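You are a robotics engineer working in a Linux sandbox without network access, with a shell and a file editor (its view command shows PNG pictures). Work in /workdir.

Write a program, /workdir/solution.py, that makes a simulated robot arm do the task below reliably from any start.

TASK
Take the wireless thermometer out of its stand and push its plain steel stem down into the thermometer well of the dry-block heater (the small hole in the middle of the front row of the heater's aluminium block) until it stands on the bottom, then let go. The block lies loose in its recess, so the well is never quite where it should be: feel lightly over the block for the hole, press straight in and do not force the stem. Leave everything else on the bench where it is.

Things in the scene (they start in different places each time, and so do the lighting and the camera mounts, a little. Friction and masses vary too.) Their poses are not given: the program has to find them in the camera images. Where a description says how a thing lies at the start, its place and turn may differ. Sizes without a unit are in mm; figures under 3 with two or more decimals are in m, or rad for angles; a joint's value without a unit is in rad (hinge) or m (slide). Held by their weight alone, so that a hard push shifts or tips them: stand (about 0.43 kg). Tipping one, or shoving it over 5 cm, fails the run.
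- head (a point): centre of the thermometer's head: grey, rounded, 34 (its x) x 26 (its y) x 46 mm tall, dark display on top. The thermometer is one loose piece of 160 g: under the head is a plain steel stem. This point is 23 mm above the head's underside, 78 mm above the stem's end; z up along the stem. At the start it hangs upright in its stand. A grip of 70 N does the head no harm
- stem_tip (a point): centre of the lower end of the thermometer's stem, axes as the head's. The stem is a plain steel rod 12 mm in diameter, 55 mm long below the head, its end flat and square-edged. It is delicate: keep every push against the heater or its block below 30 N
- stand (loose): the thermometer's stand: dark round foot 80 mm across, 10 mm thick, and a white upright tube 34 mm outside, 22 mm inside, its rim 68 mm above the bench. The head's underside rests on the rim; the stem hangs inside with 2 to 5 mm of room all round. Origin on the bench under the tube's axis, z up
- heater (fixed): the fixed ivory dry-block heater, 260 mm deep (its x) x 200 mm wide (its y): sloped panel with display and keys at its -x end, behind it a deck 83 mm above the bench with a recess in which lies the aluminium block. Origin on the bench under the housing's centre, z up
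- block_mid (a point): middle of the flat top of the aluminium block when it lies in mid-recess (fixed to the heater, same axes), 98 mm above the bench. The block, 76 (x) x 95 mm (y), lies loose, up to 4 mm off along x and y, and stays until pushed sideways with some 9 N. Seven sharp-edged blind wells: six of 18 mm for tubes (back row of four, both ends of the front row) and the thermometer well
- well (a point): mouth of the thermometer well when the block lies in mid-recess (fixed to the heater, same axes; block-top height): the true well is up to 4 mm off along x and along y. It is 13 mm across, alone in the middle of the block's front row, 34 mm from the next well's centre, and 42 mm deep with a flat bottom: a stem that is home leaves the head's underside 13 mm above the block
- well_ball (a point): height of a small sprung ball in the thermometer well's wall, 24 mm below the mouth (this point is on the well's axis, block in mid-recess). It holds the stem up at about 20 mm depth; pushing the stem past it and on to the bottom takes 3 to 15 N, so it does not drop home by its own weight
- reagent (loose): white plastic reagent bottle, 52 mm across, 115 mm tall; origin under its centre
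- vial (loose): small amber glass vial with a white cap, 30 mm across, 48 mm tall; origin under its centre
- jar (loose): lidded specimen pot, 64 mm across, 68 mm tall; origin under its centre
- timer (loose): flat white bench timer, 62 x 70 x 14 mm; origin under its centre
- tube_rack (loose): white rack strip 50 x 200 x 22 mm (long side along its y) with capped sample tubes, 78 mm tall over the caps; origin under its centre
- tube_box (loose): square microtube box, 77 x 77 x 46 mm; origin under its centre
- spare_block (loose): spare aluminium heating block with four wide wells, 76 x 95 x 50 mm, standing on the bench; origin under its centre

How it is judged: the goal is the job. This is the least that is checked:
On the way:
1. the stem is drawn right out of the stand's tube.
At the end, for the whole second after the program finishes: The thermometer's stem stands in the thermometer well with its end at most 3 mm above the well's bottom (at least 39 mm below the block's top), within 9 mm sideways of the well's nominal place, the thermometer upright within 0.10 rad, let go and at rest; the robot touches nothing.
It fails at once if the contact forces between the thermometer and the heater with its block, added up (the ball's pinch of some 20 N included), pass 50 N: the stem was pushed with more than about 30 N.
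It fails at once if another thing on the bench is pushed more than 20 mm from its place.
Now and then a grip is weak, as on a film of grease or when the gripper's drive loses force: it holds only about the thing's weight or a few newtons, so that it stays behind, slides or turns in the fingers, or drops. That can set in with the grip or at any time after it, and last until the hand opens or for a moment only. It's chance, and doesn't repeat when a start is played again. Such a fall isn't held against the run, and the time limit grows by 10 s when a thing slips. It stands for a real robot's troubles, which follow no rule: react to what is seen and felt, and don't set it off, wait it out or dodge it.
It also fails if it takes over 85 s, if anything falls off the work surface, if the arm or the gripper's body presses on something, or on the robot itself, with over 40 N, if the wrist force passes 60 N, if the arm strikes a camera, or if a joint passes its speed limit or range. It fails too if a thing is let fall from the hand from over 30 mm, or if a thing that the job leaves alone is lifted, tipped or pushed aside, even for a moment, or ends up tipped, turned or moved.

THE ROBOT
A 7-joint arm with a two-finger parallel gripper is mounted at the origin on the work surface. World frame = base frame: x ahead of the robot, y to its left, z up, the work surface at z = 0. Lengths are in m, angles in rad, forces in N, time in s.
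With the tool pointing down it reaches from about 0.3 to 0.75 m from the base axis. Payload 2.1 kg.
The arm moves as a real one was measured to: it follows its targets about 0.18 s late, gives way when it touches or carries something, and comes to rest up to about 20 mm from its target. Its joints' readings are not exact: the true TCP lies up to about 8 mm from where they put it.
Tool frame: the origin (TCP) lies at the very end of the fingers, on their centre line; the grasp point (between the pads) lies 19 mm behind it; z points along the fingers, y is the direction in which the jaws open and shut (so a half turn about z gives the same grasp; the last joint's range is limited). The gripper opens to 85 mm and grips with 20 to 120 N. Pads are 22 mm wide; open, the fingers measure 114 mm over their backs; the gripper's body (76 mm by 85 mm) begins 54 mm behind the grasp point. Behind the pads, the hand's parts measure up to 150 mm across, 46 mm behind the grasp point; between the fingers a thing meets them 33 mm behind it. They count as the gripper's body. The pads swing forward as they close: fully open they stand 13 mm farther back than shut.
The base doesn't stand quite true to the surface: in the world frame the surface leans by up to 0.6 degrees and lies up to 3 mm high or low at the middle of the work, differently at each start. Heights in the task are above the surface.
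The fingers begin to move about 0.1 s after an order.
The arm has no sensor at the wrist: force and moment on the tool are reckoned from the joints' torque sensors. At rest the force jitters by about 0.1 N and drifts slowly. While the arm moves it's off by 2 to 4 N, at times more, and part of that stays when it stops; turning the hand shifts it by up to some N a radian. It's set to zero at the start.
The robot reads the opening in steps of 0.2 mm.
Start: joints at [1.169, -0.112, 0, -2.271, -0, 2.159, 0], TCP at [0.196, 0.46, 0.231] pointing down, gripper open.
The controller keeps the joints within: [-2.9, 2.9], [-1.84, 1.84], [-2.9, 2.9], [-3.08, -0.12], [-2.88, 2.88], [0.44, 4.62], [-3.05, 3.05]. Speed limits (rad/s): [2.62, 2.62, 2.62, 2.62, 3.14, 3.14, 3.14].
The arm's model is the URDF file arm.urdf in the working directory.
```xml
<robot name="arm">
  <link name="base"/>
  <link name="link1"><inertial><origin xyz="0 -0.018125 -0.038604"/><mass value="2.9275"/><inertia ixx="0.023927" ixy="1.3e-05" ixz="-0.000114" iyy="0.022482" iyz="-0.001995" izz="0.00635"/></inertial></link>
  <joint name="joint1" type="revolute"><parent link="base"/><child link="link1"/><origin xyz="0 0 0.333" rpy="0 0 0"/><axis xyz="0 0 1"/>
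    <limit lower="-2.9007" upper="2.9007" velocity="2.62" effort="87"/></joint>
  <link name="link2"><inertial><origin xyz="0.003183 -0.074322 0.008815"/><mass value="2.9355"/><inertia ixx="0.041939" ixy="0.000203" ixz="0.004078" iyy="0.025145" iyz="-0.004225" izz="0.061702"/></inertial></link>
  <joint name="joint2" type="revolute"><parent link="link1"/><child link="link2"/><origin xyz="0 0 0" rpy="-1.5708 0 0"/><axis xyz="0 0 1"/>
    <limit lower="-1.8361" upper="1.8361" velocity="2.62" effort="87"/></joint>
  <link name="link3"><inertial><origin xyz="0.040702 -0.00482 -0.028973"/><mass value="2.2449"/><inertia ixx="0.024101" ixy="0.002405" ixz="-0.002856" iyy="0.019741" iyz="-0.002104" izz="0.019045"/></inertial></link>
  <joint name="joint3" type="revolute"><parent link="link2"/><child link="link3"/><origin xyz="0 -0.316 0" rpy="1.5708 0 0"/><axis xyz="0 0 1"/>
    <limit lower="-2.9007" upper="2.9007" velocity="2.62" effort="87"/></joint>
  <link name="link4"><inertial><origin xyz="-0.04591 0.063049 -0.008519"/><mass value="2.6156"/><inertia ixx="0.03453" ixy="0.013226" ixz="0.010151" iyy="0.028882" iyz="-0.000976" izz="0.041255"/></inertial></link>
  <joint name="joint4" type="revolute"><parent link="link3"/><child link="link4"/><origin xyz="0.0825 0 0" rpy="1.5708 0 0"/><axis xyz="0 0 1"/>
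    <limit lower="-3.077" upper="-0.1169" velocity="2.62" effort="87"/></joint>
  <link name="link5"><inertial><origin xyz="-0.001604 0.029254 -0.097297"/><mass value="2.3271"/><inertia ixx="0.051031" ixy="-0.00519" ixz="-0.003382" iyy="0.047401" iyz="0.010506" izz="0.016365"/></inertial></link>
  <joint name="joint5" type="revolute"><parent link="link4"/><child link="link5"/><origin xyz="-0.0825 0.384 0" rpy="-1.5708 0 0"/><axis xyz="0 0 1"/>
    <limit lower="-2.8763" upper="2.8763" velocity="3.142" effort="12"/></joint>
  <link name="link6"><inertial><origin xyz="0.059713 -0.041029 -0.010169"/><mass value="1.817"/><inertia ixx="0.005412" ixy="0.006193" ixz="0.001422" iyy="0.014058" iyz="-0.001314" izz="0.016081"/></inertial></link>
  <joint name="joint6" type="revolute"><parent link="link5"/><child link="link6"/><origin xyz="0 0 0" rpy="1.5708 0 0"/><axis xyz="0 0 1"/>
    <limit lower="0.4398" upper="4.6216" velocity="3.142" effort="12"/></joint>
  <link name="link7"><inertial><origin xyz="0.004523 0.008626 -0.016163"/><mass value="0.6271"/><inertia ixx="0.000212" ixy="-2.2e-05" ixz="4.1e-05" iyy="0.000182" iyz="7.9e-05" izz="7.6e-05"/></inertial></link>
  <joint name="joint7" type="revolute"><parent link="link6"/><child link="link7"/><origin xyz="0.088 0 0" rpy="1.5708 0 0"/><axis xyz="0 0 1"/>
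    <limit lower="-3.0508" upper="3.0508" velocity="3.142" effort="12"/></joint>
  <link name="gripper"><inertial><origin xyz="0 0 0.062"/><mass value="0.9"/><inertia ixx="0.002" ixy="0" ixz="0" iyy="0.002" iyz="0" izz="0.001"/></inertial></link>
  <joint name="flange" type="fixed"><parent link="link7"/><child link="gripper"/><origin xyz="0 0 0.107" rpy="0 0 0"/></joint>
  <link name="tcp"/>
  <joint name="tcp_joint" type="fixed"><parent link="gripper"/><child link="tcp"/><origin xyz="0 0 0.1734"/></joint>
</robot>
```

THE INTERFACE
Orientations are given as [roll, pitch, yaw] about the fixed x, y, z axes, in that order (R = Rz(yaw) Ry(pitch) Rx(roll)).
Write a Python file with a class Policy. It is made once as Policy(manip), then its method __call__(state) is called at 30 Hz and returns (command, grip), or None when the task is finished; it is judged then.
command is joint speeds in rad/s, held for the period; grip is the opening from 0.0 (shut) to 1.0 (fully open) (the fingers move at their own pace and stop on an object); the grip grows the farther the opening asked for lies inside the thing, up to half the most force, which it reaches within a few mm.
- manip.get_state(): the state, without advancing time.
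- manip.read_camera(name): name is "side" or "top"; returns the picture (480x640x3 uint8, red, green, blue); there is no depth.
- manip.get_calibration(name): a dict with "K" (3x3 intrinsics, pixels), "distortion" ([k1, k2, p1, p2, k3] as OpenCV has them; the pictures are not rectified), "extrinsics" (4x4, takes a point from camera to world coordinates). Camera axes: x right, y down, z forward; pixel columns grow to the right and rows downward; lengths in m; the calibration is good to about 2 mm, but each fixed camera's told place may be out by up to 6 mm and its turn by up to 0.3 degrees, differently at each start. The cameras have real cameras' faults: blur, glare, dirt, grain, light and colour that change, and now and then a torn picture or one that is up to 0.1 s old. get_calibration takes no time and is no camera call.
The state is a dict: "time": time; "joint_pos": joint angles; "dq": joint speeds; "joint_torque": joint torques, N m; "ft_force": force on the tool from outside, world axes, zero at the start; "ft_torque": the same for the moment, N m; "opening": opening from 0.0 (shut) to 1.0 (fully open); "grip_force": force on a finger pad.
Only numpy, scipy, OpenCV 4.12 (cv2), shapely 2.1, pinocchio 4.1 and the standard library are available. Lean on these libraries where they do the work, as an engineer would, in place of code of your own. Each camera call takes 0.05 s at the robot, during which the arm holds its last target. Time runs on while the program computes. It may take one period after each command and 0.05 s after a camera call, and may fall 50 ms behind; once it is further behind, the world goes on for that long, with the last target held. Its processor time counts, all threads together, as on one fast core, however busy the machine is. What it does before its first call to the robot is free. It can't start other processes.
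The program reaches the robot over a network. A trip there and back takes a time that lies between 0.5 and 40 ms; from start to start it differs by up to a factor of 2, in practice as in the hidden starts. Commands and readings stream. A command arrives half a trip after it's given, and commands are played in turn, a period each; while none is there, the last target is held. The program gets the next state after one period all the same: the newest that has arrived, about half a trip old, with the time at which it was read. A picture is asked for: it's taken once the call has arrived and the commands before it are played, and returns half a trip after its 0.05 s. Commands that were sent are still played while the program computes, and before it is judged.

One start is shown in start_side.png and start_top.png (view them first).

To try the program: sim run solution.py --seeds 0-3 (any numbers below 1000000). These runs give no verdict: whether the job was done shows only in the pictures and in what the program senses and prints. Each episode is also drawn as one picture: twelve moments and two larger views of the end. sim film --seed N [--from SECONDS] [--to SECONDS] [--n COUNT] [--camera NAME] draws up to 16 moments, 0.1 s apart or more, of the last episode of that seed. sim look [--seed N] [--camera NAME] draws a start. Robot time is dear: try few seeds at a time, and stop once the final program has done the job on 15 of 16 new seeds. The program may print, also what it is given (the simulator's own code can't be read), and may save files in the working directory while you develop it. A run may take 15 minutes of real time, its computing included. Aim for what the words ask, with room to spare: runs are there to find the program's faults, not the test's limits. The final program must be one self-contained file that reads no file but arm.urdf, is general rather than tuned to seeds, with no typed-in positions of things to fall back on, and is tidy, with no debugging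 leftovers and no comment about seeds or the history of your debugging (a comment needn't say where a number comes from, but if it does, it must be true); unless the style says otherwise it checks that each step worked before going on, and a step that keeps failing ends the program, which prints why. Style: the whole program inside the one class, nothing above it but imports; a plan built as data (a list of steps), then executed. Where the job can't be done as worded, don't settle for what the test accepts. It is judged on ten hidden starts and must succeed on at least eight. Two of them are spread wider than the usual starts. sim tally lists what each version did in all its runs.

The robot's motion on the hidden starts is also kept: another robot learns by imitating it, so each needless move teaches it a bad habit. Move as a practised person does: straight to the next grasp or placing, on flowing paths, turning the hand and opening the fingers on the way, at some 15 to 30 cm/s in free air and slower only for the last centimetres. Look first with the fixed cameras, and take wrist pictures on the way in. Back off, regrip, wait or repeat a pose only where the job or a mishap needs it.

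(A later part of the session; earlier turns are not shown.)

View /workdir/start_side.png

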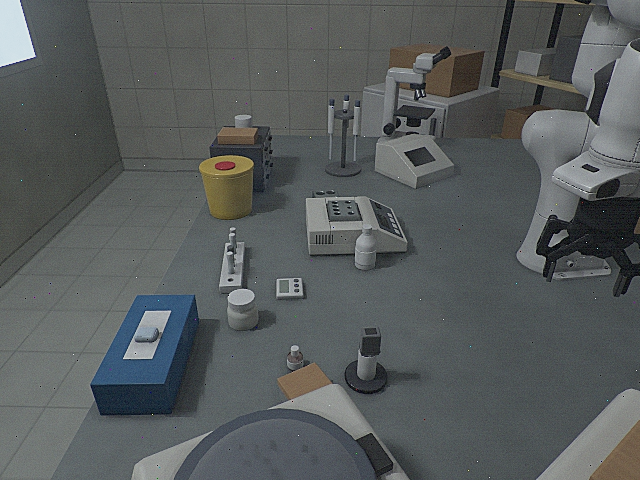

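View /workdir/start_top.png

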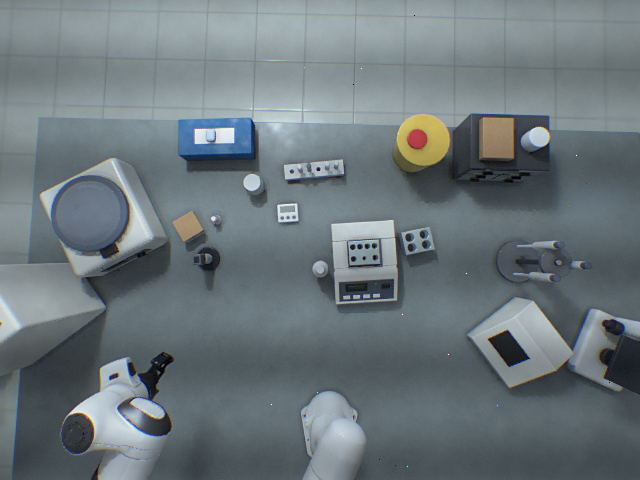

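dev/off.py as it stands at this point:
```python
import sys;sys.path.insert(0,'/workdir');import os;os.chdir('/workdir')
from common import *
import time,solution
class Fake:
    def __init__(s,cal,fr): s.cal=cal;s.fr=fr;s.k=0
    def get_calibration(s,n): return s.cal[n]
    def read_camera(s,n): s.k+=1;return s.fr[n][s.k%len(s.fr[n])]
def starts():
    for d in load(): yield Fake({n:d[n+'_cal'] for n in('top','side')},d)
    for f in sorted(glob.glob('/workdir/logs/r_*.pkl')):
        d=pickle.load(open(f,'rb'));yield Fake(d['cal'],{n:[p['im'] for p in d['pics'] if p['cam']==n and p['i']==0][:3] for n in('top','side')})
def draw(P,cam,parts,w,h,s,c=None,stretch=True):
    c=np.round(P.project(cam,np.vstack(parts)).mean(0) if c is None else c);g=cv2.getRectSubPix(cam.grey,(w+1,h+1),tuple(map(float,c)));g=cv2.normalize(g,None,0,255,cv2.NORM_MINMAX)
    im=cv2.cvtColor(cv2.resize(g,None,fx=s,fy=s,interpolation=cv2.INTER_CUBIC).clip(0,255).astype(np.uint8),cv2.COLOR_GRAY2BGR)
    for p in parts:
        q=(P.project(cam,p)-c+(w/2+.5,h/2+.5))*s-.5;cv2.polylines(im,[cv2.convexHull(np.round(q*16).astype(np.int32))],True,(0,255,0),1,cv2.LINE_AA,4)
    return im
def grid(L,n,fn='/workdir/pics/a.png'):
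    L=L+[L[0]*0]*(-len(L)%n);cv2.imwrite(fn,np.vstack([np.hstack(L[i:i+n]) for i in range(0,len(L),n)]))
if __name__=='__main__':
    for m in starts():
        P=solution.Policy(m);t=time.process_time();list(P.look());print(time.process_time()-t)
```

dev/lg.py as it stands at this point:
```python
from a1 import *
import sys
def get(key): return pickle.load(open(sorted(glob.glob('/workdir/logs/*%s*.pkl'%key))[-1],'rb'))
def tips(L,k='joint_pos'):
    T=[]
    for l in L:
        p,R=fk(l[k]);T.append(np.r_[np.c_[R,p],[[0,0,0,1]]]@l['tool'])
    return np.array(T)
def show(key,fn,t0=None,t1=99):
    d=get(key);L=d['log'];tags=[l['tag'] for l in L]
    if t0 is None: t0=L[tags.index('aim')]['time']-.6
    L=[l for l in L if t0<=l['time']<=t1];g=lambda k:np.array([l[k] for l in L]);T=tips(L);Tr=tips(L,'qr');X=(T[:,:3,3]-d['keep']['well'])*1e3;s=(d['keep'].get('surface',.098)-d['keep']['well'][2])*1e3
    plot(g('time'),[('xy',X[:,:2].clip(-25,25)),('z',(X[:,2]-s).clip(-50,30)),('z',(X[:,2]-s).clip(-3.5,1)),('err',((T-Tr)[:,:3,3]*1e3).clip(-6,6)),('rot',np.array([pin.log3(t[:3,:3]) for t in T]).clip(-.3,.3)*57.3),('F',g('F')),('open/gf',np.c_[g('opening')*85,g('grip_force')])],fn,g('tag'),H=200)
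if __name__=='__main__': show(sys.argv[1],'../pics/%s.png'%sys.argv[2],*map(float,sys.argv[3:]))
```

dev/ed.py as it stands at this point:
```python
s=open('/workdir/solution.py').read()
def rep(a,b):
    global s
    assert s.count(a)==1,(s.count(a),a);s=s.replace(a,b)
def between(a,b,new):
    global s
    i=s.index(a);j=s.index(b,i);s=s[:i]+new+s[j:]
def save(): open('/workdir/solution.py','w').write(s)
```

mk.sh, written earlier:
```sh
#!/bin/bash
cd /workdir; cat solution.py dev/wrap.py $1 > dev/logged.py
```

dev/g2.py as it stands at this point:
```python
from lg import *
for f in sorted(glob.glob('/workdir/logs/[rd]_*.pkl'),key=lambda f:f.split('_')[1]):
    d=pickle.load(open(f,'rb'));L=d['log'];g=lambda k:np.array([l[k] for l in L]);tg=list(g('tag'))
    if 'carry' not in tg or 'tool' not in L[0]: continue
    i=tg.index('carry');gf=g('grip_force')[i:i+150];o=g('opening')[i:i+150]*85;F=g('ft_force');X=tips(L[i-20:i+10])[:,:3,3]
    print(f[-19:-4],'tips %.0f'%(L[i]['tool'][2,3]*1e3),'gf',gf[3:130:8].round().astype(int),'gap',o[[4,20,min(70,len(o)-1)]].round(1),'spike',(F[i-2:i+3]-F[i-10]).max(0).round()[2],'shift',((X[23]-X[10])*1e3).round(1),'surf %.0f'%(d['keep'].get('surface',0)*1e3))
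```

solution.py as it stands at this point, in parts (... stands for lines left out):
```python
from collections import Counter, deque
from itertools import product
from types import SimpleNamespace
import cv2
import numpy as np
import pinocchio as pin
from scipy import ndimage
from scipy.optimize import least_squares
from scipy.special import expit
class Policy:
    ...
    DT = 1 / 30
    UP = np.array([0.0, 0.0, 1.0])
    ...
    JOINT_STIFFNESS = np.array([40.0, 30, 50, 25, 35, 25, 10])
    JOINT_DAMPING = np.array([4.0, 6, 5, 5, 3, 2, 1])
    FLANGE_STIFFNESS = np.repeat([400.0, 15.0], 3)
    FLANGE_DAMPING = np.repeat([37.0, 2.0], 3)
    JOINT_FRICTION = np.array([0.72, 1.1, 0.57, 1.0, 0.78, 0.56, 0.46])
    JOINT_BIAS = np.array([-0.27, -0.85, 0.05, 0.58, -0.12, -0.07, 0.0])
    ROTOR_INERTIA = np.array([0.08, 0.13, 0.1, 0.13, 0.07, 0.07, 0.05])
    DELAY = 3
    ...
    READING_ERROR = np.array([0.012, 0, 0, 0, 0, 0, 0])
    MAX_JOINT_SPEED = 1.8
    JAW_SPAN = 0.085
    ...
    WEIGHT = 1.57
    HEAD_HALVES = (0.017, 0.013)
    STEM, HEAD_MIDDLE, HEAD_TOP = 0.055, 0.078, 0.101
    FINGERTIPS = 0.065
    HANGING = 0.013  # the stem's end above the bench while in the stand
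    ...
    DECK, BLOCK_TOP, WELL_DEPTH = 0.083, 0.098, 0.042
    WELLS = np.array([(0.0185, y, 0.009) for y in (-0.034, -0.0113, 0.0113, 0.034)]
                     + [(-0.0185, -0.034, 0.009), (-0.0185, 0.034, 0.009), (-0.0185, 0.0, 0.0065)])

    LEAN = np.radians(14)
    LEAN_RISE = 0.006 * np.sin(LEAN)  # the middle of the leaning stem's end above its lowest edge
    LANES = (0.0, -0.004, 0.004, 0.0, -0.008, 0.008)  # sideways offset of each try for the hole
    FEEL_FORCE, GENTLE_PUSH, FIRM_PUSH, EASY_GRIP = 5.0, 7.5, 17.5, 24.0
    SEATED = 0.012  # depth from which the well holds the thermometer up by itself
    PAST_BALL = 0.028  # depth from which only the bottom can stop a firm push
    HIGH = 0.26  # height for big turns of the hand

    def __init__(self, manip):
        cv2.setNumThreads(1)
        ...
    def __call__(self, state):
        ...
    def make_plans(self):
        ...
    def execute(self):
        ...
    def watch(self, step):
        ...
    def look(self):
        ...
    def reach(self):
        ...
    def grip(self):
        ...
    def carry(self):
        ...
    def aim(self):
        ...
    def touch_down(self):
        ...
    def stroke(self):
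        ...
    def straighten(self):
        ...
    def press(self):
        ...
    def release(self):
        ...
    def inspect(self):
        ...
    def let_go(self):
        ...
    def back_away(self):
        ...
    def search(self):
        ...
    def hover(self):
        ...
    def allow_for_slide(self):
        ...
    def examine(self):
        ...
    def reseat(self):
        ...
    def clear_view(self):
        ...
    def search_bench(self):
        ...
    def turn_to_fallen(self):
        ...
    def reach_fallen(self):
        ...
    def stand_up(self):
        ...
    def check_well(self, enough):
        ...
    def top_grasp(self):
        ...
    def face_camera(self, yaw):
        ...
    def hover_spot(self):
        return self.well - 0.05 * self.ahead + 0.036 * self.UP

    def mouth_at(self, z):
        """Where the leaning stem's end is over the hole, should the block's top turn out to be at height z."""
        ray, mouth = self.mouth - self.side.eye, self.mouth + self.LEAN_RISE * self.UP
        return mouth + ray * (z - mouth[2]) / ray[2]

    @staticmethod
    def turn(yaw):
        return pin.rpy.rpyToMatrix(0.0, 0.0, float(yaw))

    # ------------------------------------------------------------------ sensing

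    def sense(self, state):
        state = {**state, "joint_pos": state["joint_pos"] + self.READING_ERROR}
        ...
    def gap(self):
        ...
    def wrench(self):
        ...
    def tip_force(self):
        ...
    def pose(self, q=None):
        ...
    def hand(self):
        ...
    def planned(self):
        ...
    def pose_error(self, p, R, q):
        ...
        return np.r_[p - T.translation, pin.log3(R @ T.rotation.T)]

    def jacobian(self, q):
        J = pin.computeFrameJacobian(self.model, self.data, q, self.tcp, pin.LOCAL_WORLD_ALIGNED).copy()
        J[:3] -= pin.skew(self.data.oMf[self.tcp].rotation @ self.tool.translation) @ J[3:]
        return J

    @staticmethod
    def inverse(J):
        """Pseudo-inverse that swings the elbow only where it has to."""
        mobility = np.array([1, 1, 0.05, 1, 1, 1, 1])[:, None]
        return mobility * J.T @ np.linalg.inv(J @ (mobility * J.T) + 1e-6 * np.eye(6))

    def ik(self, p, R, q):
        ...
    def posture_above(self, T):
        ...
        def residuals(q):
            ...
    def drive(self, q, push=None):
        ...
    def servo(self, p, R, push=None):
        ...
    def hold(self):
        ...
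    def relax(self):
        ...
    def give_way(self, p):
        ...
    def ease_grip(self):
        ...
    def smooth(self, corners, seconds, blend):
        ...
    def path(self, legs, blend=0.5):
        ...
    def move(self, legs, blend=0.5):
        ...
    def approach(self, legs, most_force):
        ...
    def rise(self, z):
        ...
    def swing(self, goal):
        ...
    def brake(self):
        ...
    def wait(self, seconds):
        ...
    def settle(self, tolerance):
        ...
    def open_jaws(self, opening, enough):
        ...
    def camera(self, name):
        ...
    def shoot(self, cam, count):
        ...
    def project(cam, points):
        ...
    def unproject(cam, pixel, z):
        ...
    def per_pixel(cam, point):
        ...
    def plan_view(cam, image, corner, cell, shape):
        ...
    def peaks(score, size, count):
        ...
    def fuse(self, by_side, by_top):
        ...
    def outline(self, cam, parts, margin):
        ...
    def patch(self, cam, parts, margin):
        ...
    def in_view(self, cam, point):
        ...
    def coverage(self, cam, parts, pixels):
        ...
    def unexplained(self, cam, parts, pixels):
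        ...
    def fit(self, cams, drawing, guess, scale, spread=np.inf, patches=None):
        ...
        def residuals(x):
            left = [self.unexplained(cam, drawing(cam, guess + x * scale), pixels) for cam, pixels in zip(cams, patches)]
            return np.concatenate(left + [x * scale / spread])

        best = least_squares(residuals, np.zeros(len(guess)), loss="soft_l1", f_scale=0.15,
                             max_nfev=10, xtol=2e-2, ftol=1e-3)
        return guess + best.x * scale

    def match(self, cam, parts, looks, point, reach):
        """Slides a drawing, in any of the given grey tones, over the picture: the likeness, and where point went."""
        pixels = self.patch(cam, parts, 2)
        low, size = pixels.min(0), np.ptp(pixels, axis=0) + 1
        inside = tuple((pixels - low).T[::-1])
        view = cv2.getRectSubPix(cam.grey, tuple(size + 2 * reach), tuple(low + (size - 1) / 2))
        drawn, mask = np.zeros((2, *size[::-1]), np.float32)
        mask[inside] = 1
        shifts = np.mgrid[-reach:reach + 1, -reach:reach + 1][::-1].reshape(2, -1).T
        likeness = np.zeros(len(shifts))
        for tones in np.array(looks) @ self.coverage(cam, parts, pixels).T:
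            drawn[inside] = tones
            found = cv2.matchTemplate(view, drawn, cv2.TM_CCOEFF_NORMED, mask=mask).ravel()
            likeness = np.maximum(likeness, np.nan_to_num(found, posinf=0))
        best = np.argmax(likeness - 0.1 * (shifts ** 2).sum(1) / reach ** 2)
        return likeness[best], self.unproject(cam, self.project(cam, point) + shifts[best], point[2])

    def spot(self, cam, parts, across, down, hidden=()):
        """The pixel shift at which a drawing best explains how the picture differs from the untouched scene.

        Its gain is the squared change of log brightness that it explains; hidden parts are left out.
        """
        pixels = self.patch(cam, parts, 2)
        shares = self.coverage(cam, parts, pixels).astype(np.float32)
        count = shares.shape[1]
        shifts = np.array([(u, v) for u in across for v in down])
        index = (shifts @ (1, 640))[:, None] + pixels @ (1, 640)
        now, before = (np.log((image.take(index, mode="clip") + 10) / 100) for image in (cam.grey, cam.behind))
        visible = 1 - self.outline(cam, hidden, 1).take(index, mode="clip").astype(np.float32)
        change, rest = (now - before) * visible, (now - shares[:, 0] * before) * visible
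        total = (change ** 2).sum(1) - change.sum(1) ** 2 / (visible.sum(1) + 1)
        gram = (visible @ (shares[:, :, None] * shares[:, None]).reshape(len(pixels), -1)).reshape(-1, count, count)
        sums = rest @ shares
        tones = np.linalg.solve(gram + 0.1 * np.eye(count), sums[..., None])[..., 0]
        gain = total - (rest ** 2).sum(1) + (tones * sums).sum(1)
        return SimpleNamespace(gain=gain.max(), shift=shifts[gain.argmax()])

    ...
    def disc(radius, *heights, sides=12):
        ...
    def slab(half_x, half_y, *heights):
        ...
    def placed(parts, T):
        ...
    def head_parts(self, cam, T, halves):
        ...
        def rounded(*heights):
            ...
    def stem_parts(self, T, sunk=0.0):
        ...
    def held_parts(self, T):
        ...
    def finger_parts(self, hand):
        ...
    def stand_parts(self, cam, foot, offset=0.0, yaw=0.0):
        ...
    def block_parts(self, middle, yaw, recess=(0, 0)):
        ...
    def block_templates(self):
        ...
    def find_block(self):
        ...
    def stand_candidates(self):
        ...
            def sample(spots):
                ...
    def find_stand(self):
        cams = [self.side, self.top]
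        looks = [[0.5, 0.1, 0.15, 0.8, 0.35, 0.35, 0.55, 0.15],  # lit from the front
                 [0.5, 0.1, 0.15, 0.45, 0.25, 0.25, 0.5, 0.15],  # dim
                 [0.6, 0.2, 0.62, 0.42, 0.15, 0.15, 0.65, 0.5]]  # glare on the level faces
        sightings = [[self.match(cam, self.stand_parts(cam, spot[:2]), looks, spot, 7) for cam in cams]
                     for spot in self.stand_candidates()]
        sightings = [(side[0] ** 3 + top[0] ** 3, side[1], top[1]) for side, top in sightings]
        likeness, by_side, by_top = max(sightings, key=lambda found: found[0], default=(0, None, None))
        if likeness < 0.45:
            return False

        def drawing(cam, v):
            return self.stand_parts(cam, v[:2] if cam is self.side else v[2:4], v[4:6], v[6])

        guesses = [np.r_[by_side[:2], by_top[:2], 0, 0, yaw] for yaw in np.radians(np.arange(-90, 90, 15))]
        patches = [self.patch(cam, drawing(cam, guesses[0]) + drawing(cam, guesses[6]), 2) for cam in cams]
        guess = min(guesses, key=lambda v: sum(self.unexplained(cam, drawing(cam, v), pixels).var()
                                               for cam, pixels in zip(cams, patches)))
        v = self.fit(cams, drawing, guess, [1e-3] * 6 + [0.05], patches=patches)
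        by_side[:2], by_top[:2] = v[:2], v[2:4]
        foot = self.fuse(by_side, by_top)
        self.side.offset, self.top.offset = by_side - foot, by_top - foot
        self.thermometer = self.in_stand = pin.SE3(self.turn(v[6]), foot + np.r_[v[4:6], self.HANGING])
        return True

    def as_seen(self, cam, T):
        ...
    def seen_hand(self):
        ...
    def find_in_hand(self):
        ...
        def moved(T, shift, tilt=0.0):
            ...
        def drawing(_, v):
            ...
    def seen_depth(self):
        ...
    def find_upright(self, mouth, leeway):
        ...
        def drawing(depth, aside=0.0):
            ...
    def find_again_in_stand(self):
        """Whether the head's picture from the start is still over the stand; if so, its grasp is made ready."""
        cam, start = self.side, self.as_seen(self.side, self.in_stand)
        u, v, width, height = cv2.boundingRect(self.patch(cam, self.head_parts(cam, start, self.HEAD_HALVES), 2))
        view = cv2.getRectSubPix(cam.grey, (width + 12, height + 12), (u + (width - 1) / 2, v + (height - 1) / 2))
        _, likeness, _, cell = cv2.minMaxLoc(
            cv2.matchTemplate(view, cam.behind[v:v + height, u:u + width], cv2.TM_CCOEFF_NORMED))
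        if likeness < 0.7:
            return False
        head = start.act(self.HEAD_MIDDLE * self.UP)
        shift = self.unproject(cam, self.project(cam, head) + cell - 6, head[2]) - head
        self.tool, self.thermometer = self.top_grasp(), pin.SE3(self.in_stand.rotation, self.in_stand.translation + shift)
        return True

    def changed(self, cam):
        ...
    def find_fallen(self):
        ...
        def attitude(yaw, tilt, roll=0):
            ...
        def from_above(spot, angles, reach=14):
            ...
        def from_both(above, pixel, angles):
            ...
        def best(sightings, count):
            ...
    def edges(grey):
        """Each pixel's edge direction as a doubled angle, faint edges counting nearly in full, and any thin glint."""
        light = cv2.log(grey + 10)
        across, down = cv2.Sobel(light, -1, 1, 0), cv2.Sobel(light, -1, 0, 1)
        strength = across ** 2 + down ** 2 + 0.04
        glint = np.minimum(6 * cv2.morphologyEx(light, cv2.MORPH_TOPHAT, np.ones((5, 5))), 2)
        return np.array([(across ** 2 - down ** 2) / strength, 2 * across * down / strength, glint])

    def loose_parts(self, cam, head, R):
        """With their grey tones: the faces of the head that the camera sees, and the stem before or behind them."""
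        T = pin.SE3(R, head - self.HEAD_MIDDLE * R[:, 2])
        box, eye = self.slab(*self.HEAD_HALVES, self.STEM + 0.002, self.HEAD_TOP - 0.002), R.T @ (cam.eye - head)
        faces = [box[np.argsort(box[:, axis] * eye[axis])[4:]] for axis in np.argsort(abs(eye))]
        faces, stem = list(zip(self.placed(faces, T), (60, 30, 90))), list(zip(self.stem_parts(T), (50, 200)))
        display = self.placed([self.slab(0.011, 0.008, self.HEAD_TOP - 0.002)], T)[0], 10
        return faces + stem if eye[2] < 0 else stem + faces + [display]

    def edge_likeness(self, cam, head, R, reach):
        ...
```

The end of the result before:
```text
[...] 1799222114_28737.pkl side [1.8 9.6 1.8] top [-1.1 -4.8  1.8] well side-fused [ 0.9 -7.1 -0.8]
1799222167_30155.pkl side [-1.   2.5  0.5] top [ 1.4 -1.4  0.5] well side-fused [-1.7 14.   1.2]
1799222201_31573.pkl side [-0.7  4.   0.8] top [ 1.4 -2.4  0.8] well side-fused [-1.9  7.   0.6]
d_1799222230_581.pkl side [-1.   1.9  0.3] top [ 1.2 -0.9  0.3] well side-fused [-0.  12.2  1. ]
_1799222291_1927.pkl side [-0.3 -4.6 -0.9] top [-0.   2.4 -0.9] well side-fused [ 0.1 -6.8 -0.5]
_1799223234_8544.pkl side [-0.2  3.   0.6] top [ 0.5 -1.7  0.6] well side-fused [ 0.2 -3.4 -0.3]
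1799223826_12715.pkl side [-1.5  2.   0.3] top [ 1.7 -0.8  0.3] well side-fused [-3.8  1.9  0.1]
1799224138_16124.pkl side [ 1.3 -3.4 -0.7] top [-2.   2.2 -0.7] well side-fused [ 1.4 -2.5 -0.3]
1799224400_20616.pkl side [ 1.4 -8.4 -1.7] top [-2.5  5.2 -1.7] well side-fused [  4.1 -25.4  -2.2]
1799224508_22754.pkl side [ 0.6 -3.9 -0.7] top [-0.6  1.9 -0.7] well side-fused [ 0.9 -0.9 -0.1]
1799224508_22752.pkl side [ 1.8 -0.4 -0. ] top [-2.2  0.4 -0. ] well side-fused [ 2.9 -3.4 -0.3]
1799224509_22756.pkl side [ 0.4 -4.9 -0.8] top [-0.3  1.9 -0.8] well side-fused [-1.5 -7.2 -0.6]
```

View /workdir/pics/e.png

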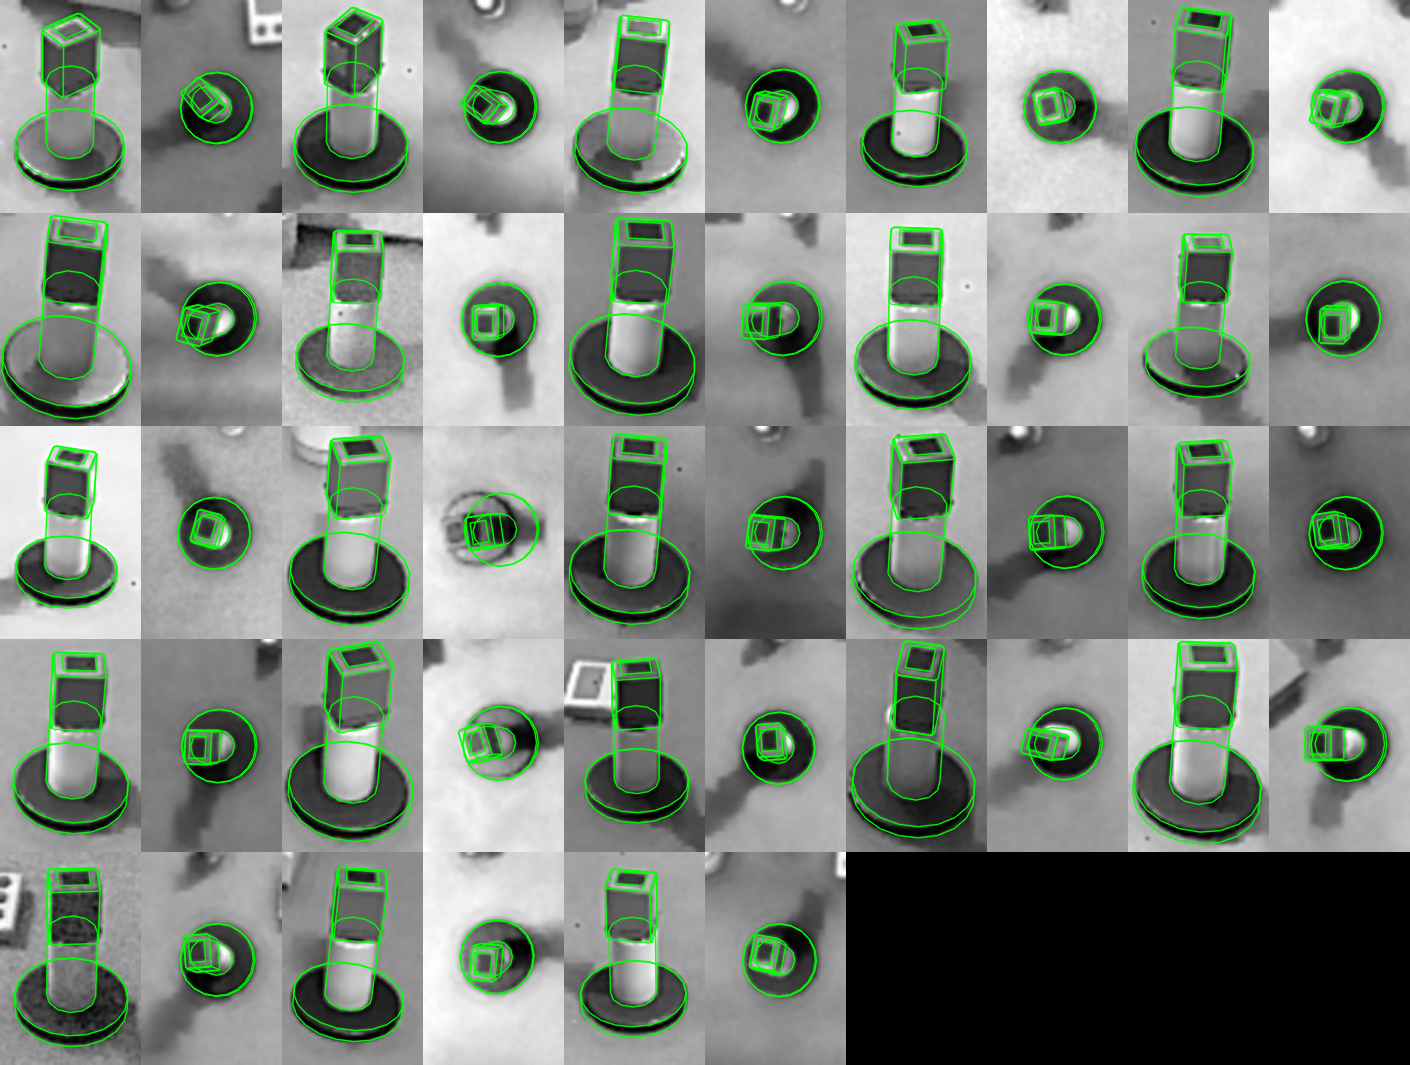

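```bash
cd /workdir/dev && cat o7.py; cat > o14.py <<'EOF'
from off import *
from lg import *
A=[]
for key in('1799222114','1799223748','1799223234','1799224508_22754'):
    d=get(key);L=d['log'];fr={n:[p['im'] for p in d['pics'] if p['cam']==n and p['i']==0][:3] for n in('top','side')};m=Fake(d['cal'],fr);P=solution.Policy(m);P.sense(L[0]);list(P.look())
    c=P.project(P.top,P.in_stand.translation+P.side.offset);A.append(draw(P,P.top,[],46,46,8,c));print(cv2.getRectSubPix(P.top.grey,(41,1),tuple(np.round(c))).round().astype(int))
grid(A,4,'/workdir/pics/e.png')
EOF
OMP_NUM_THREADS=1 python3 o14.py
```

View /workdir/pics/e.png

```text
from off import *
class P2(solution.Policy):
    def match(s,*a):
        r=super().match(*a);s.ms.append((r,a));return r
    def fit(s,cams,drawing,guess,*a,**k):
        v=super().fit(cams,drawing,guess,*a,**k);s.last=[drawing(c,v) for c in cams];return v
A=[];seen=set()
for m in starts():
    key=m.cal['top']['extrinsics'][0,3]
    if key in seen: continue
    seen.add(key)
    P=P2(m);P.ms=[]
    for c in(P.side,P.top): P.shoot(c,3)
    P.find_stand();M=P.ms
    S=sorted([(a[0][0]**3+b[0][0]**3,a[0][0],b[0][0],np.linalg.norm(a[0][1]-P.thermometer.translation)<.035,a[0][1][:2].round(2)) for a,b in zip(M[::2],M[1::2])],key=lambda x:-x[0])
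    t=[x for x in S if x[3]][0];f=([x for x in S if not x[3]]+[(0,0,0,0,0)])[0]
    print(len(A),"%.2f %.2f"%(t[0],f[0]),P.thermometer.translation[:2].round(3),end=" | ")
    a=draw(P,P.side,P.last[0][3:],44,76,3);b=draw(P,P.top,P.last[1][5:],26,26,5);im=np.zeros((231+135,135,3),np.uint8);im[:231]=a;im[231:]=b;cv2.putText(im,str(len(A)),(2,14),0,.5,(0,0,255));A.append(im)
grid(A,11)
[[136 136 134 133 128 117 107  90  89  86  79  81  91  74  59  55  54  63  79  84  81  71  60  53  54  55  56  55  49  49  64  71  74  76  77  77  78  77  81
   94 114]]
[[125 124 123 121 117 106  96  80  79  78  74  74  82  66  53  50  48  57  73  78  74  65  55  50  51  51  51  49  44  43  58  66  69  71  70  69  71  70  73
   86 104]]
[[185 182 179 178 177 176 176 176 176 181 180 146 117 112 112 108 113 131 113  87  80  86 108 135 137 128 111  80  58  57  58  56  54  52  51  74  81  87  93
   96  98]]
[[106 105 104 104 102  97  91  78  59  66  63  57  58  57  59  68  85  82  77  78 110 129 125 122  99  54  50  56  56  56  55  55  81  93  97  99 101 103 105
  105 106]]
```

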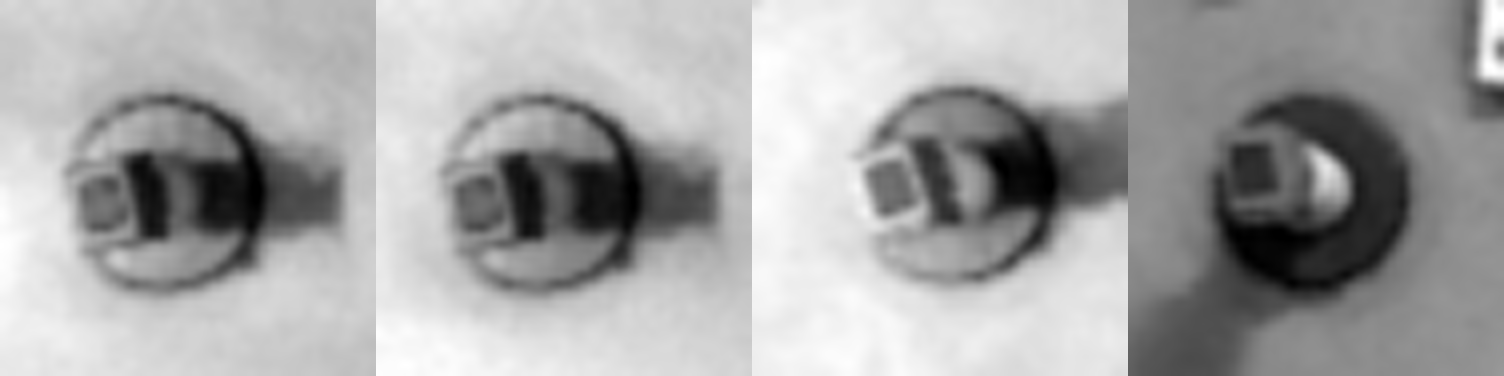

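```bash
cd /workdir/dev && cp ../solution.py /workdir/dev/prev_solution.py && python3 - <<'EOF'
from ed import *
between("    def match(self","    def spot(self",'''    @staticmethod
    def edges(grey):
        """Each pixel's edge direction as a doubled angle, faint edges counting nearly in full, and any thin glint."""
        light = cv2.log(grey + 10)
        across, down = cv2.Sobel(light, -1, 1, 0), cv2.Sobel(light, -1, 0, 1)
        strength = across ** 2 + down ** 2 + 0.04
        glint = np.minimum(6 * cv2.morphologyEx(light, cv2.MORPH_TOPHAT, np.ones((5, 5))), 2)
        return np.array([(across ** 2 - down ** 2) / strength, 2 * across * down / strength, glint])

    def match(self, cam, parts, looks, point, reach):
        """Slides a drawing, in any of the given grey tones, over the picture: the likeness, and where point went.

        Half the likeness comes from the edges, which stay when glare and shadow upset the tones.
        """
        pixels = self.patch(cam, parts, 2)
        low, size = pixels.min(0), np.ptp(pixels, axis=0) + 1
        inside = tuple((pixels - low).T[::-1])
        view = cv2.getRectSubPix(cam.grey, tuple(size + 2 * reach), tuple(low + (size - 1) / 2))
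        mask = np.zeros(size[::-1], np.float32)
        mask[inside] = 1
        shifts = np.mgrid[-reach:reach + 1, -reach:reach + 1][::-1].reshape(2, -1).T
        likeness, shares = np.zeros(len(shifts)), self.coverage(cam, parts, pixels)
        for look in looks:
            drawn = np.full_like(mask, look[0])
            drawn[inside] = shares @ look
            found = cv2.matchTemplate(view, drawn, cv2.TM_CCOEFF_NORMED, mask=mask).ravel()
            likeness = np.maximum(likeness, np.nan_to_num(found, posinf=0))
        planes = self.edges(200 * drawn)[:2]
        by_edges = sum(cv2.matchTemplate(*pair, cv2.TM_CCORR) for pair in zip(self.edges(view), planes))
        likeness = (likeness + by_edges.ravel() / (planes ** 2).sum()) / 2
        best = np.argmax(likeness - 0.1 * (shifts ** 2).sum(1) / reach ** 2)
        return likeness[best], self.unproject(cam, self.project(cam, point) + shifts[best], point[2])

''')
i=__import__('ed').s.rindex("    @staticmethod\n    def edges(");j=__import__('ed').s.index("    def loose_parts")
import ed; ed.s=ed.s[:i]+ed.s[j:]
save()
EOF
cat > o15.py <<'EOF'
from off import *
import prev_solution
class P2(solution.Policy):
    def match(s,*a):
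        r=super().match(*a);s.ms.append((r,a));return r
def allstarts():
    for d in load(): yield 'cap',Fake({n:d[n+'_cal'] for n in('top','side')},d)
    for f in sorted(glob.glob('/workdir/logs/[rd]_*.pkl')):
        d=pickle.load(open(f,'rb'))
        if 'cal' in d: yield f[-19:-4],Fake(d['cal'],{n:[p['im'] for p in d['pics'] if p['cam']==n and p['i']==0][:3] for n in('top','side')})
if __name__=='__main__':
  seen=set();T=[]
  for name,m in allstarts():
    key=m.cal['top']['extrinsics'][0,3]
    if key in seen: continue
    seen.add(key);P=P2(m);P.ms=[];Q=prev_solution.Policy(m)
    for X in(P,Q):
        for c in(X.side,X.top): X.shoot(c,3)
    Q.find_stand();Q.find_block();ok=P.find_stand();M=list(P.ms)
    S=sorted([(a[0][0]**3+b[0][0]**3,a[0][0],b[0][0],np.linalg.norm(a[0][1]-Q.thermometer.translation)<.035) for a,b in zip(M[::2],M[1::2])],key=lambda x:-x[0])
    t=[x for x in S if x[3]][0];f=([x for x in S if not x[3]]+[(0,0,0,0,0)])[0]
    if ok:
        P.find_block();ds=(P.thermometer.translation-Q.thermometer.translation)[:2]*1e3;dw=(P.project(P.side,P.well_by_side)-P.project(P.side,Q.well_by_side))
    else: ds=dw=np.ones(2)*99
    T.append((t[0],f[0]))
    if abs(ds).max()>1.5 or abs(dw).max()>.4 or t[0]<.45 or f[0]>.15: print(len(T)-1,name,'true %.2f (%.2f %.2f) false %.2f'%(*t[:3],f[0]),ds.round(1),dw.round(1))
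  T=np.array(T);print(len(T),np.sort(T[:,0])[:6],np.sort(T[:,1])[-6:])
EOF
OMP_NUM_THREADS=1 python3 o15.py
```

```text
13 cap true 0.45 (0.73 0.39) false 0.11 [99. 99.] [99. 99.]
34 799222114_28737 true 0.58 (0.78 0.47) false 0.07 [ 0.6 16. ] [-0.1 -0. ]
46 1799221065_5675 true 0.41 (0.53 0.64) false 0.06 [99. 99.] [99. 99.]
59 [0.4138 0.4454 0.5278 0.5597 0.5714 0.5806] [0.0941 0.0974 0.0974 0.1016 0.1083 0.119 ]
```

```bash
cd /workdir/dev && python3 - <<'EOF'
from ed import *
rep("if likeness < 0.45:","if likeness < 0.2:")
save()
EOF
OMP_NUM_THREADS=1 python3 o15.py; cd ..; awk 'length>120{print FILENAME":"FNR": "length}' solution.py; wc -l solution.py; python3 -m pyflakes solution.py 2>&1 | head; sed -n 86,400p solution.py
```

```text
13 cap true 0.45 (0.73 0.39) false 0.11 [-0.  -0.1] [ 0. -0.]
34 799222114_28737 true 0.58 (0.78 0.47) false 0.07 [ 0.6 16. ] [-0.1 -0. ]
46 1799221065_5675 true 0.41 (0.53 0.64) false 0.06 [0.5 0.7] [-0. -0.]
59 [0.4138 0.4454 0.5278 0.5597 0.5714 0.5806] [0.0941 0.0974 0.0974 0.1016 0.1083 0.119 ]
solution.py:692: 121
solution.py:973: 122
1055 solution.py
    # ------------------------------------------------------------------ the plan

    def make_plans(self):
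        """For each situation, how often it may come up and the steps that lead on from it."""
        take = [self.reach, self.grip]
        finish = [self.release, self.inspect]
        insert = [self.aim, self.touch_down, self.stroke, self.straighten, self.press, *finish]
        job = [self.look, *take, self.carry, *insert]
        return {
            "start": (1, job),
            "stand or block not seen": (3, job),
            "hand obstructed": (2, [self.back_away, self.search]),
            "no hold on the thermometer": (4, [self.let_go, self.search]),
            "thermometer still in its stand": (4, [*take, self.carry, *insert]),
            "hole not found": (len(self.LANES) - 1, [self.hover, *insert]),
            "thermometer slid down in the fingers": (3, [self.allow_for_slide, self.hover, *insert]),
            "push ended at an odd depth": (4, [self.examine, *finish]),
            "thermometer slid up in the fingers": (3, [self.reseat, self.grip, self.hover, *insert]),
            "stem not all the way down": (3, [*take, self.press, *finish]),
            "thermometer out of sight": (3, [self.clear_view, self.search_bench, self.turn_to_fallen,
                                             self.reach_fallen, self.grip, self.stand_up, self.hover, *insert]),
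            "fallen thermometer out of reach": (0, []),
        }

    def execute(self):
        """Runs the steps. Each yields joint targets and returns None, or the situation it ran into."""
        situation = "start"
        while situation:
            allowed, steps = self.plans[situation]
            self.tries[situation] += 1
            if self.tries[situation] > allowed:
                print(f"Giving up: {situation}.")
                return
            for step in steps:
                situation = yield from self.watch(step())
                if situation:
                    print(f"{self.state['time']:.1f} s, {step.__name__}: {situation}")
                    break
        print("The thermometer stands in its well.")

    def watch(self, step):
        """Passes a step's targets on, and breaks it off if the jaws shut on nothing."""
        while not (self.holding and self.gap() < 0.018):
            try:
                yield next(step)
            except StopIteration as end:
                return end.value
        self.holding = False
        return "no hold on the thermometer"

    # ------------------------------------------------------------------ steps of the job

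    def look(self):
        for cam in (self.side, self.top):
            self.shoot(cam, 3)
        if not (self.find_stand() and self.find_block()):
            yield from self.wait(0.3)
            return "stand or block not seen"
        for cam in (self.side, self.top):
            cam.behind = cam.grey

    def reach(self):
        p, R = self.thermometer.translation, self.thermometer.rotation
        legs = [(p + 0.03 * self.UP, R, 0.15), (p, R, 0.08)]
        if np.linalg.norm((self.planned().translation - p)[:2]) > 0.02:
            legs.insert(0, (p + 0.1 * self.UP, R, 0.28))
        return self.approach(legs, 14)

    def grip(self):
        self.opening = 0.0
        for _ in range(30):
            yield self.hold()
            if self.state["grip_force"] > 30:
                break
        if self.state["grip_force"] < 15 or not 0.021 < self.gap() < 0.039:
            return "no hold on the thermometer"
        self.halves = self.HEAD_HALVES if self.gap() < 0.028 else self.HEAD_HALVES[::-1]
        self.holding = True

    def carry(self):
        start, spot = self.planned(), self.hover_spot()
        p, R = start.translation, start.rotation
        yield from self.move([(p + 0.06 * self.UP, R, 0.12), (p + 0.14 * self.UP, R, 0.25),
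                              (spot - 0.025 * self.ahead + 0.012 * self.UP, self.leaning, 0.28),
                              (spot, self.leaning, 0.14)])

    def aim(self):
        """Finds the well's mouth in the arm's own reckoning, from a picture that shows stem and well."""
        yield from self.wait(0.1)
        self.shoot(self.side, 2)
        self.sense(self.manip.get_state())
        expected, stem = self.as_seen(self.side, self.pose()), self.find_in_hand()

        # More than the arm's own error means that the thermometer has turned or slid in the fingers.
        change = expected.inverse() * stem
        turned = change.rotation if np.linalg.norm(pin.log3(change.rotation)) > 0.04 else np.eye(3)
        slid = 0.0 if -0.01 < change.translation[2] < 0.008 else change.translation[2]
        self.tool = self.tool * pin.SE3(turned, (self.HEAD_MIDDLE + slid) * self.UP - self.HEAD_MIDDLE * turned[:, 2])
        self.mouth = self.well_by_side - (stem.translation - self.pose().translation)

    def touch_down(self):
        """Lands just short of the hole, along the camera's line of sight, so that height errors don't matter.

        A light landing shows better in the joint readings than in the force: the stem abruptly falls behind.
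        """
        lane = self.LANES[self.tries["hole not found"]] * self.across - 0.014 * self.ahead
        near, far = (self.mouth_at(self.BLOCK_TOP + height) + lane for height in (0.01, -0.02))
        readings, lags = deque(maxlen=24), deque(maxlen=4)
        for pose in self.path([(near, self.leaning, 0.065), (far, self.leaning, 0.036)], 0.4):
            yield self.servo(*pose)
            readings.append(self.wrench())
            self.zero = np.mean(list(readings)[:-3] or readings, axis=0)
            force = np.linalg.norm(self.tip_force())
            lags.append(self.tip - self.pose(self.refs[0]).translation)
            jolt = (lags[3] - lags[2] - lags[1] + lags[0]) / self.DT if len(lags) == 4 else np.zeros(3)
            low = self.tip[2] < self.BLOCK_TOP + 0.011
            if low and (jolt @ self.ahead < -0.022 or lags[-1] @ self.ahead < -0.004):
                self.surface = self.tip[2] + 0.0025  # it has glided straight in, up to the well's far wall
                return
            if force > 5 or low and self.sinking < 0.005 and (jolt[2] > 0.009 or force > 3.5 or lags[-1][2] > 0.002):
                self.surface = self.tip[2] - self.LEAN_RISE
                return None if low else "thermometer slid down in the fingers"
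        return "hole not found"

    def stroke(self):
        """Draws the stem's low edge over the block; once it dips, the hole's rim may steer it sideways."""
        p = np.r_[self.planned().translation[:2], self.tip[2]]
        self.refs[-1] = self.ik(p, self.leaning, self.refs[-1])
        mouth, blocked = self.mouth_at(self.tip[2]), 0
        for _ in range(120):
            dip, past = self.surface + self.LEAN_RISE - self.tip[2], (self.tip - mouth) @ self.ahead
            drag = -self.force @ self.ahead
            blocked = blocked + 1 if drag > 3.5 else 0
            if dip > 0.003 or blocked > 15:
                return None if past > -0.02 else "hole not found"
            if past > (0.01 if dip < 0.0008 else 0.017):
                break
            p += self.ahead * 0.013 * np.clip((5 - drag) / 1.5, -0.5, 1) * self.DT
            p[2] += np.clip(6 * (self.tip[2] - p[2]), -0.01, 0.01) * self.DT
            if dip > 0.0004:
                p += self.across * 0.004 * (self.force @ self.across) * self.DT
            yield self.servo(p, self.leaning, 0.7 * np.clip(drag, 0, 4) * self.ahead - self.FEEL_FORCE * self.UP)
        return "hole not found"

    def straighten(self):
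        p = self.planned().translation
        for _, R in self.path([(p, self.upright, 1.0)], 0.85):
            p[:2] += self.give_way(p)
            p[2] += np.clip(6 * (self.tip[2] - p[2]), -0.015, 0) * self.DT
            self.ease_grip()
            yield self.servo(p, R, -2 * self.UP)
        self.seat = self.tip[:2]

    def press(self):
        """Pushes harder only while the stem is held up, and eases off as soon as the ball lets it by.

        A firm push would wedge a head that has slid up into the hand, so a picture must first rule that out.
        """
        p, push, stalled, limit = self.planned().translation, 2.0, 0, self.GENTLE_PUSH
        for _ in range(240):
            depth = self.surface - self.tip[2]
            stalled = stalled + 1 if self.sinking < 0.003 else 0
            if -0.0028 < depth - self.WELL_DEPTH < 0.006 and stalled > 5 and self.force[2] > 7:
                return
            if depth > self.WELL_DEPTH + 0.03 or stalled > (10 if self.force[2] > limit else 40):
                if limit == self.FIRM_PUSH or not self.SEATED < depth < self.WELL_DEPTH:
                    break
                if abs(self.seen_depth() - depth) > 0.008:
                    break
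                limit, stalled = self.FIRM_PUSH, 0
            pace = 0.028 if depth < self.WELL_DEPTH - 0.006 else 0.015
            p[:2] += self.give_way(p)
            p[2] = min(p[2], max(p[2] - pace * self.DT, self.tip[2] - 0.004))
            if self.sinking < 0.01 and self.force[2] < limit:
                push = min(push + 14 * self.DT, limit + 3)
            elif self.sinking > 0.015:
                push = min(push, max(self.tip_force()[2] - 1, 0))
            self.ease_grip()
            brake = 150 * max(self.sinking - 0.028, 0)
            yield self.servo(p, self.upright, (brake - push) * self.UP)
        return "push ended at an odd depth"

    def release(self):
        self.relax()
        self.holding = False
        yield from self.wait(0.13)
        yield from self.open_jaws(0.7, 0.5)
        yield from self.rise(self.planned().translation[2] + 0.075)

    def inspect(self):
        yield from self.wait(0.1)
        self.shoot(self.side, 2)
        return self.check_well(self.PAST_BALL)

    # ------------------------------------------------------------------ steps after a mishap

    def let_go(self):
        yield from self.brake()
        yield from self.open_jaws(0.8, 0.7)
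        yield from self.rise(self.thermometer.translation[2] + 0.07)

    def back_away(self):
        self.relax()
        yield from self.rise(self.tip[2] + 0.08)

    def search(self):
        yield from self.wait(0.1)
        self.shoot(self.side, 2)
        if self.find_again_in_stand():
            return "thermometer still in its stand"
        if np.linalg.norm(self.tip[:2] - self.well[:2]) < 0.03:
            return self.check_well(np.inf)
        return "thermometer out of sight"

    def hover(self):
        self.relax()
        self.opening = 0.0
        start, spot = self.planned(), self.hover_spot()
        clear = np.r_[start.translation[:2], max(start.translation[2], spot[2])]
        yield from self.move([(clear, start.rotation, 0.08), (spot, self.leaning, 0.15)], 0.4)

    def allow_for_slide(self):
        self.tool = self.tool * pin.SE3(np.eye(3), (self.BLOCK_TOP - self.surface) * self.UP)
        self.relax()
        yield self.hold()

    def examine(self):
        """Before the hand lets go, makes sure that the well holds the stem: both as felt and as seen."""
        felt = self.surface - self.tip[2]
        self.relax()
        if felt < 0.008:
            return "hole not found"
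        if self.hand().translation[2] < self.BLOCK_TOP + 0.028:
            return  # the hand could not be this low with the stem outside a well
        yield from self.wait(0.2)
        seen = self.seen_depth()
        if seen < self.SEATED:
            return "thermometer slid up in the fingers"
        if seen > felt + 0.012:
            return "hole not found"

    def reseat(self):
        """Leaves the thermometer standing on the block between the jaws while the hand goes back up the head."""
        start = self.planned()
        self.holding = False
        self.opening = (self.gap() + 0.007 * self.tries["thermometer slid up in the fingers"]) / self.JAW_SPAN
        yield from self.wait(0.07)
        yield from self.move([(np.r_[start.translation[:2], self.surface], start.rotation, 0.1)], 0.2)

    def clear_view(self):
        yield from self.rise(0.18)
        yield from self.swing(self.home)

    def search_bench(self):
        yield from self.wait(0.3)
        for cam in (self.side, self.top):
            self.shoot(cam, 3)
        if not self.find_fallen():
            return "thermometer out of sight"

    def turn_to_fallen(self):
        """Grasps at a slant, so that the hand still points downward once the thermometer is upright."""
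        slants = np.arccos(self.thermometer.rotation[2, 2]) * np.roll([0.7, 0.58, 0.82], self.tries["hand obstructed"])
        for slant, yaw in product(slants, (0.0, -0.6, 0.6)):
            R = pin.rpy.rpyToMatrix(0.0, -slant, 0.0) @ self.top_grasp().rotation
            self.tool = pin.SE3(R, np.array([-0.003, 0, self.HEAD_MIDDLE - 0.003])).inverse()
            self.face_camera(yaw)
            over_fallen = self.posture_above(self.thermometer)
            self.over_well = self.posture_above(pin.SE3(self.upright, self.well - self.WELL_DEPTH * self.UP))
            if over_fallen is not None and self.over_well is not None:
                yield from self.swing(over_fallen)
                return
        return "fallen thermometer out of reach"

    def reach_fallen(self):
        """Comes down slowly, since the thermometer may lie close to other things."""
        p, R = self.thermometer.translation, self.thermometer.rotation
        return self.approach([(np.r_[p[:2], max(p[2] + 0.03, 0.12)], R, 0.2), (p, R, 0.06)], 7)

    def stand_up(self):
        yield from self.rise(self.HIGH)
        yield from self.swing(self.over_well)

    def check_well(self, enough):
        """None if the picture shows the stem deep enough; otherwise the situation, with a new grasp made ready."""
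        depth, seen = self.find_upright(self.well_by_side, 1)
        if not seen or depth < self.SEATED:
            return "thermometer out of sight"
        if depth < enough:
            self.tool = self.top_grasp()
            self.thermometer = pin.SE3(self.upright, np.r_[self.seat, self.surface - depth])
            return "stem not all the way down"

    # ------------------------------------------------------------------ places and poses

    def top_grasp(self):
        """The stem's end in the tool frame when the head is gripped from straight above."""
        return pin.SE3(np.diag([1.0, -1, -1]), np.array([0, 0, self.FINGERTIPS]))

    def face_camera(self, yaw):
        """Sets the thermometer's two attitudes at the well, with the jaws at yaw to the side camera's view."""
        self.upright = self.turn(yaw) @ np.c_[self.across, -self.ahead, self.UP]
        self.leaning = pin.exp3(self.LEAN * self.across) @ self.upright

    def hover_spot(self):
        return self.well - 0.05 * self.ahead + 0.036 * self.UP

    def mouth_at(self, z):
        """Where the leaning stem's end is over the hole, should the block's top turn out to be at height z."""
        ray, mouth = self.mouth - self.side.eye, self.mouth + self.LEAN_RISE * self.UP
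        return mouth + ray * (z - mouth[2]) / ray[2]

    @staticmethod
    def turn(yaw):
        return pin.rpy.rpyToMatrix(0.0, 0.0, float(yaw))
```

```bash
cd /workdir/dev && python3 - <<'EOF'
from ed import *
rep("min(push + 14 * self.DT, limit + 3)","min(push + 14 * self.DT, limit + 4)")
rep("5.0, 7.5, 17.5, 24.0","5.0, 7.5, 17.0, 24.0")
rep("""            left = [self.unexplained(cam, drawing(cam, guess + x * scale), pixels) for cam, pixels in zip(cams, patches)]
""","""            v = guess + x * scale
            left = [self.unexplained(cam, drawing(cam, v), pixels) for cam, pixels in zip(cams, patches)]
""")
rep("""        self.tool, self.thermometer = self.top_grasp(), pin.SE3(self.in_stand.rotation, self.in_stand.translation + shift)
""","""        self.tool = self.top_grasp()
        self.thermometer = pin.SE3(self.in_stand.rotation, self.in_stand.translation + shift)
""")
save()
EOF
cd ..; dev/mk.sh dev/peek.py; sim run dev/logged.py --seeds 32,40,44,45 | grep -v drawn
```

```text
seed 32: ran (15.0 s, 1.02 s of it while the program computed)
  peaks (forces smoothed over 0.04 s; joint_speed as a share of its limit): {'wrist_N': 7.1, 'joint_speed': 0.28}
  printed:
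    felt 20 seen 18
    The thermometer stands in its well.
    log /workdir/logs/r_1799225106_28714.pkl
seed 40: ran (15.47 s, 0.93 s of it while the program computed)
  peaks (forces smoothed over 0.04 s; joint_speed as a share of its limit): {'wrist_N': 8.54, 'joint_speed': 0.33}
  printed:
    felt 19 seen 18
    The thermometer stands in its well.
    log /workdir/logs/r_1799225106_28712.pkl
seed 44: ran (15.19 s, 0.82 s of it while the program computed)
  peaks (forces smoothed over 0.04 s; joint_speed as a share of its limit): {'wrist_N': 6.57, 'joint_speed': 0.24}
  printed:
    felt 19 seen 18
    The thermometer stands in its well.
    log /workdir/logs/r_1799225106_28713.pkl
seed 45: ran (14.69 s, 0.85 s of it while the program computed)
  peaks (forces smoothed over 0.04 s; joint_speed as a share of its limit): {'wrist_N': 6.48, 'joint_speed': 0.3}
  printed:
    felt 20 seen 18
    The thermometer stands in its well.
    log /workdir/logs/r_1799225106_28716.pkl
4 run
```

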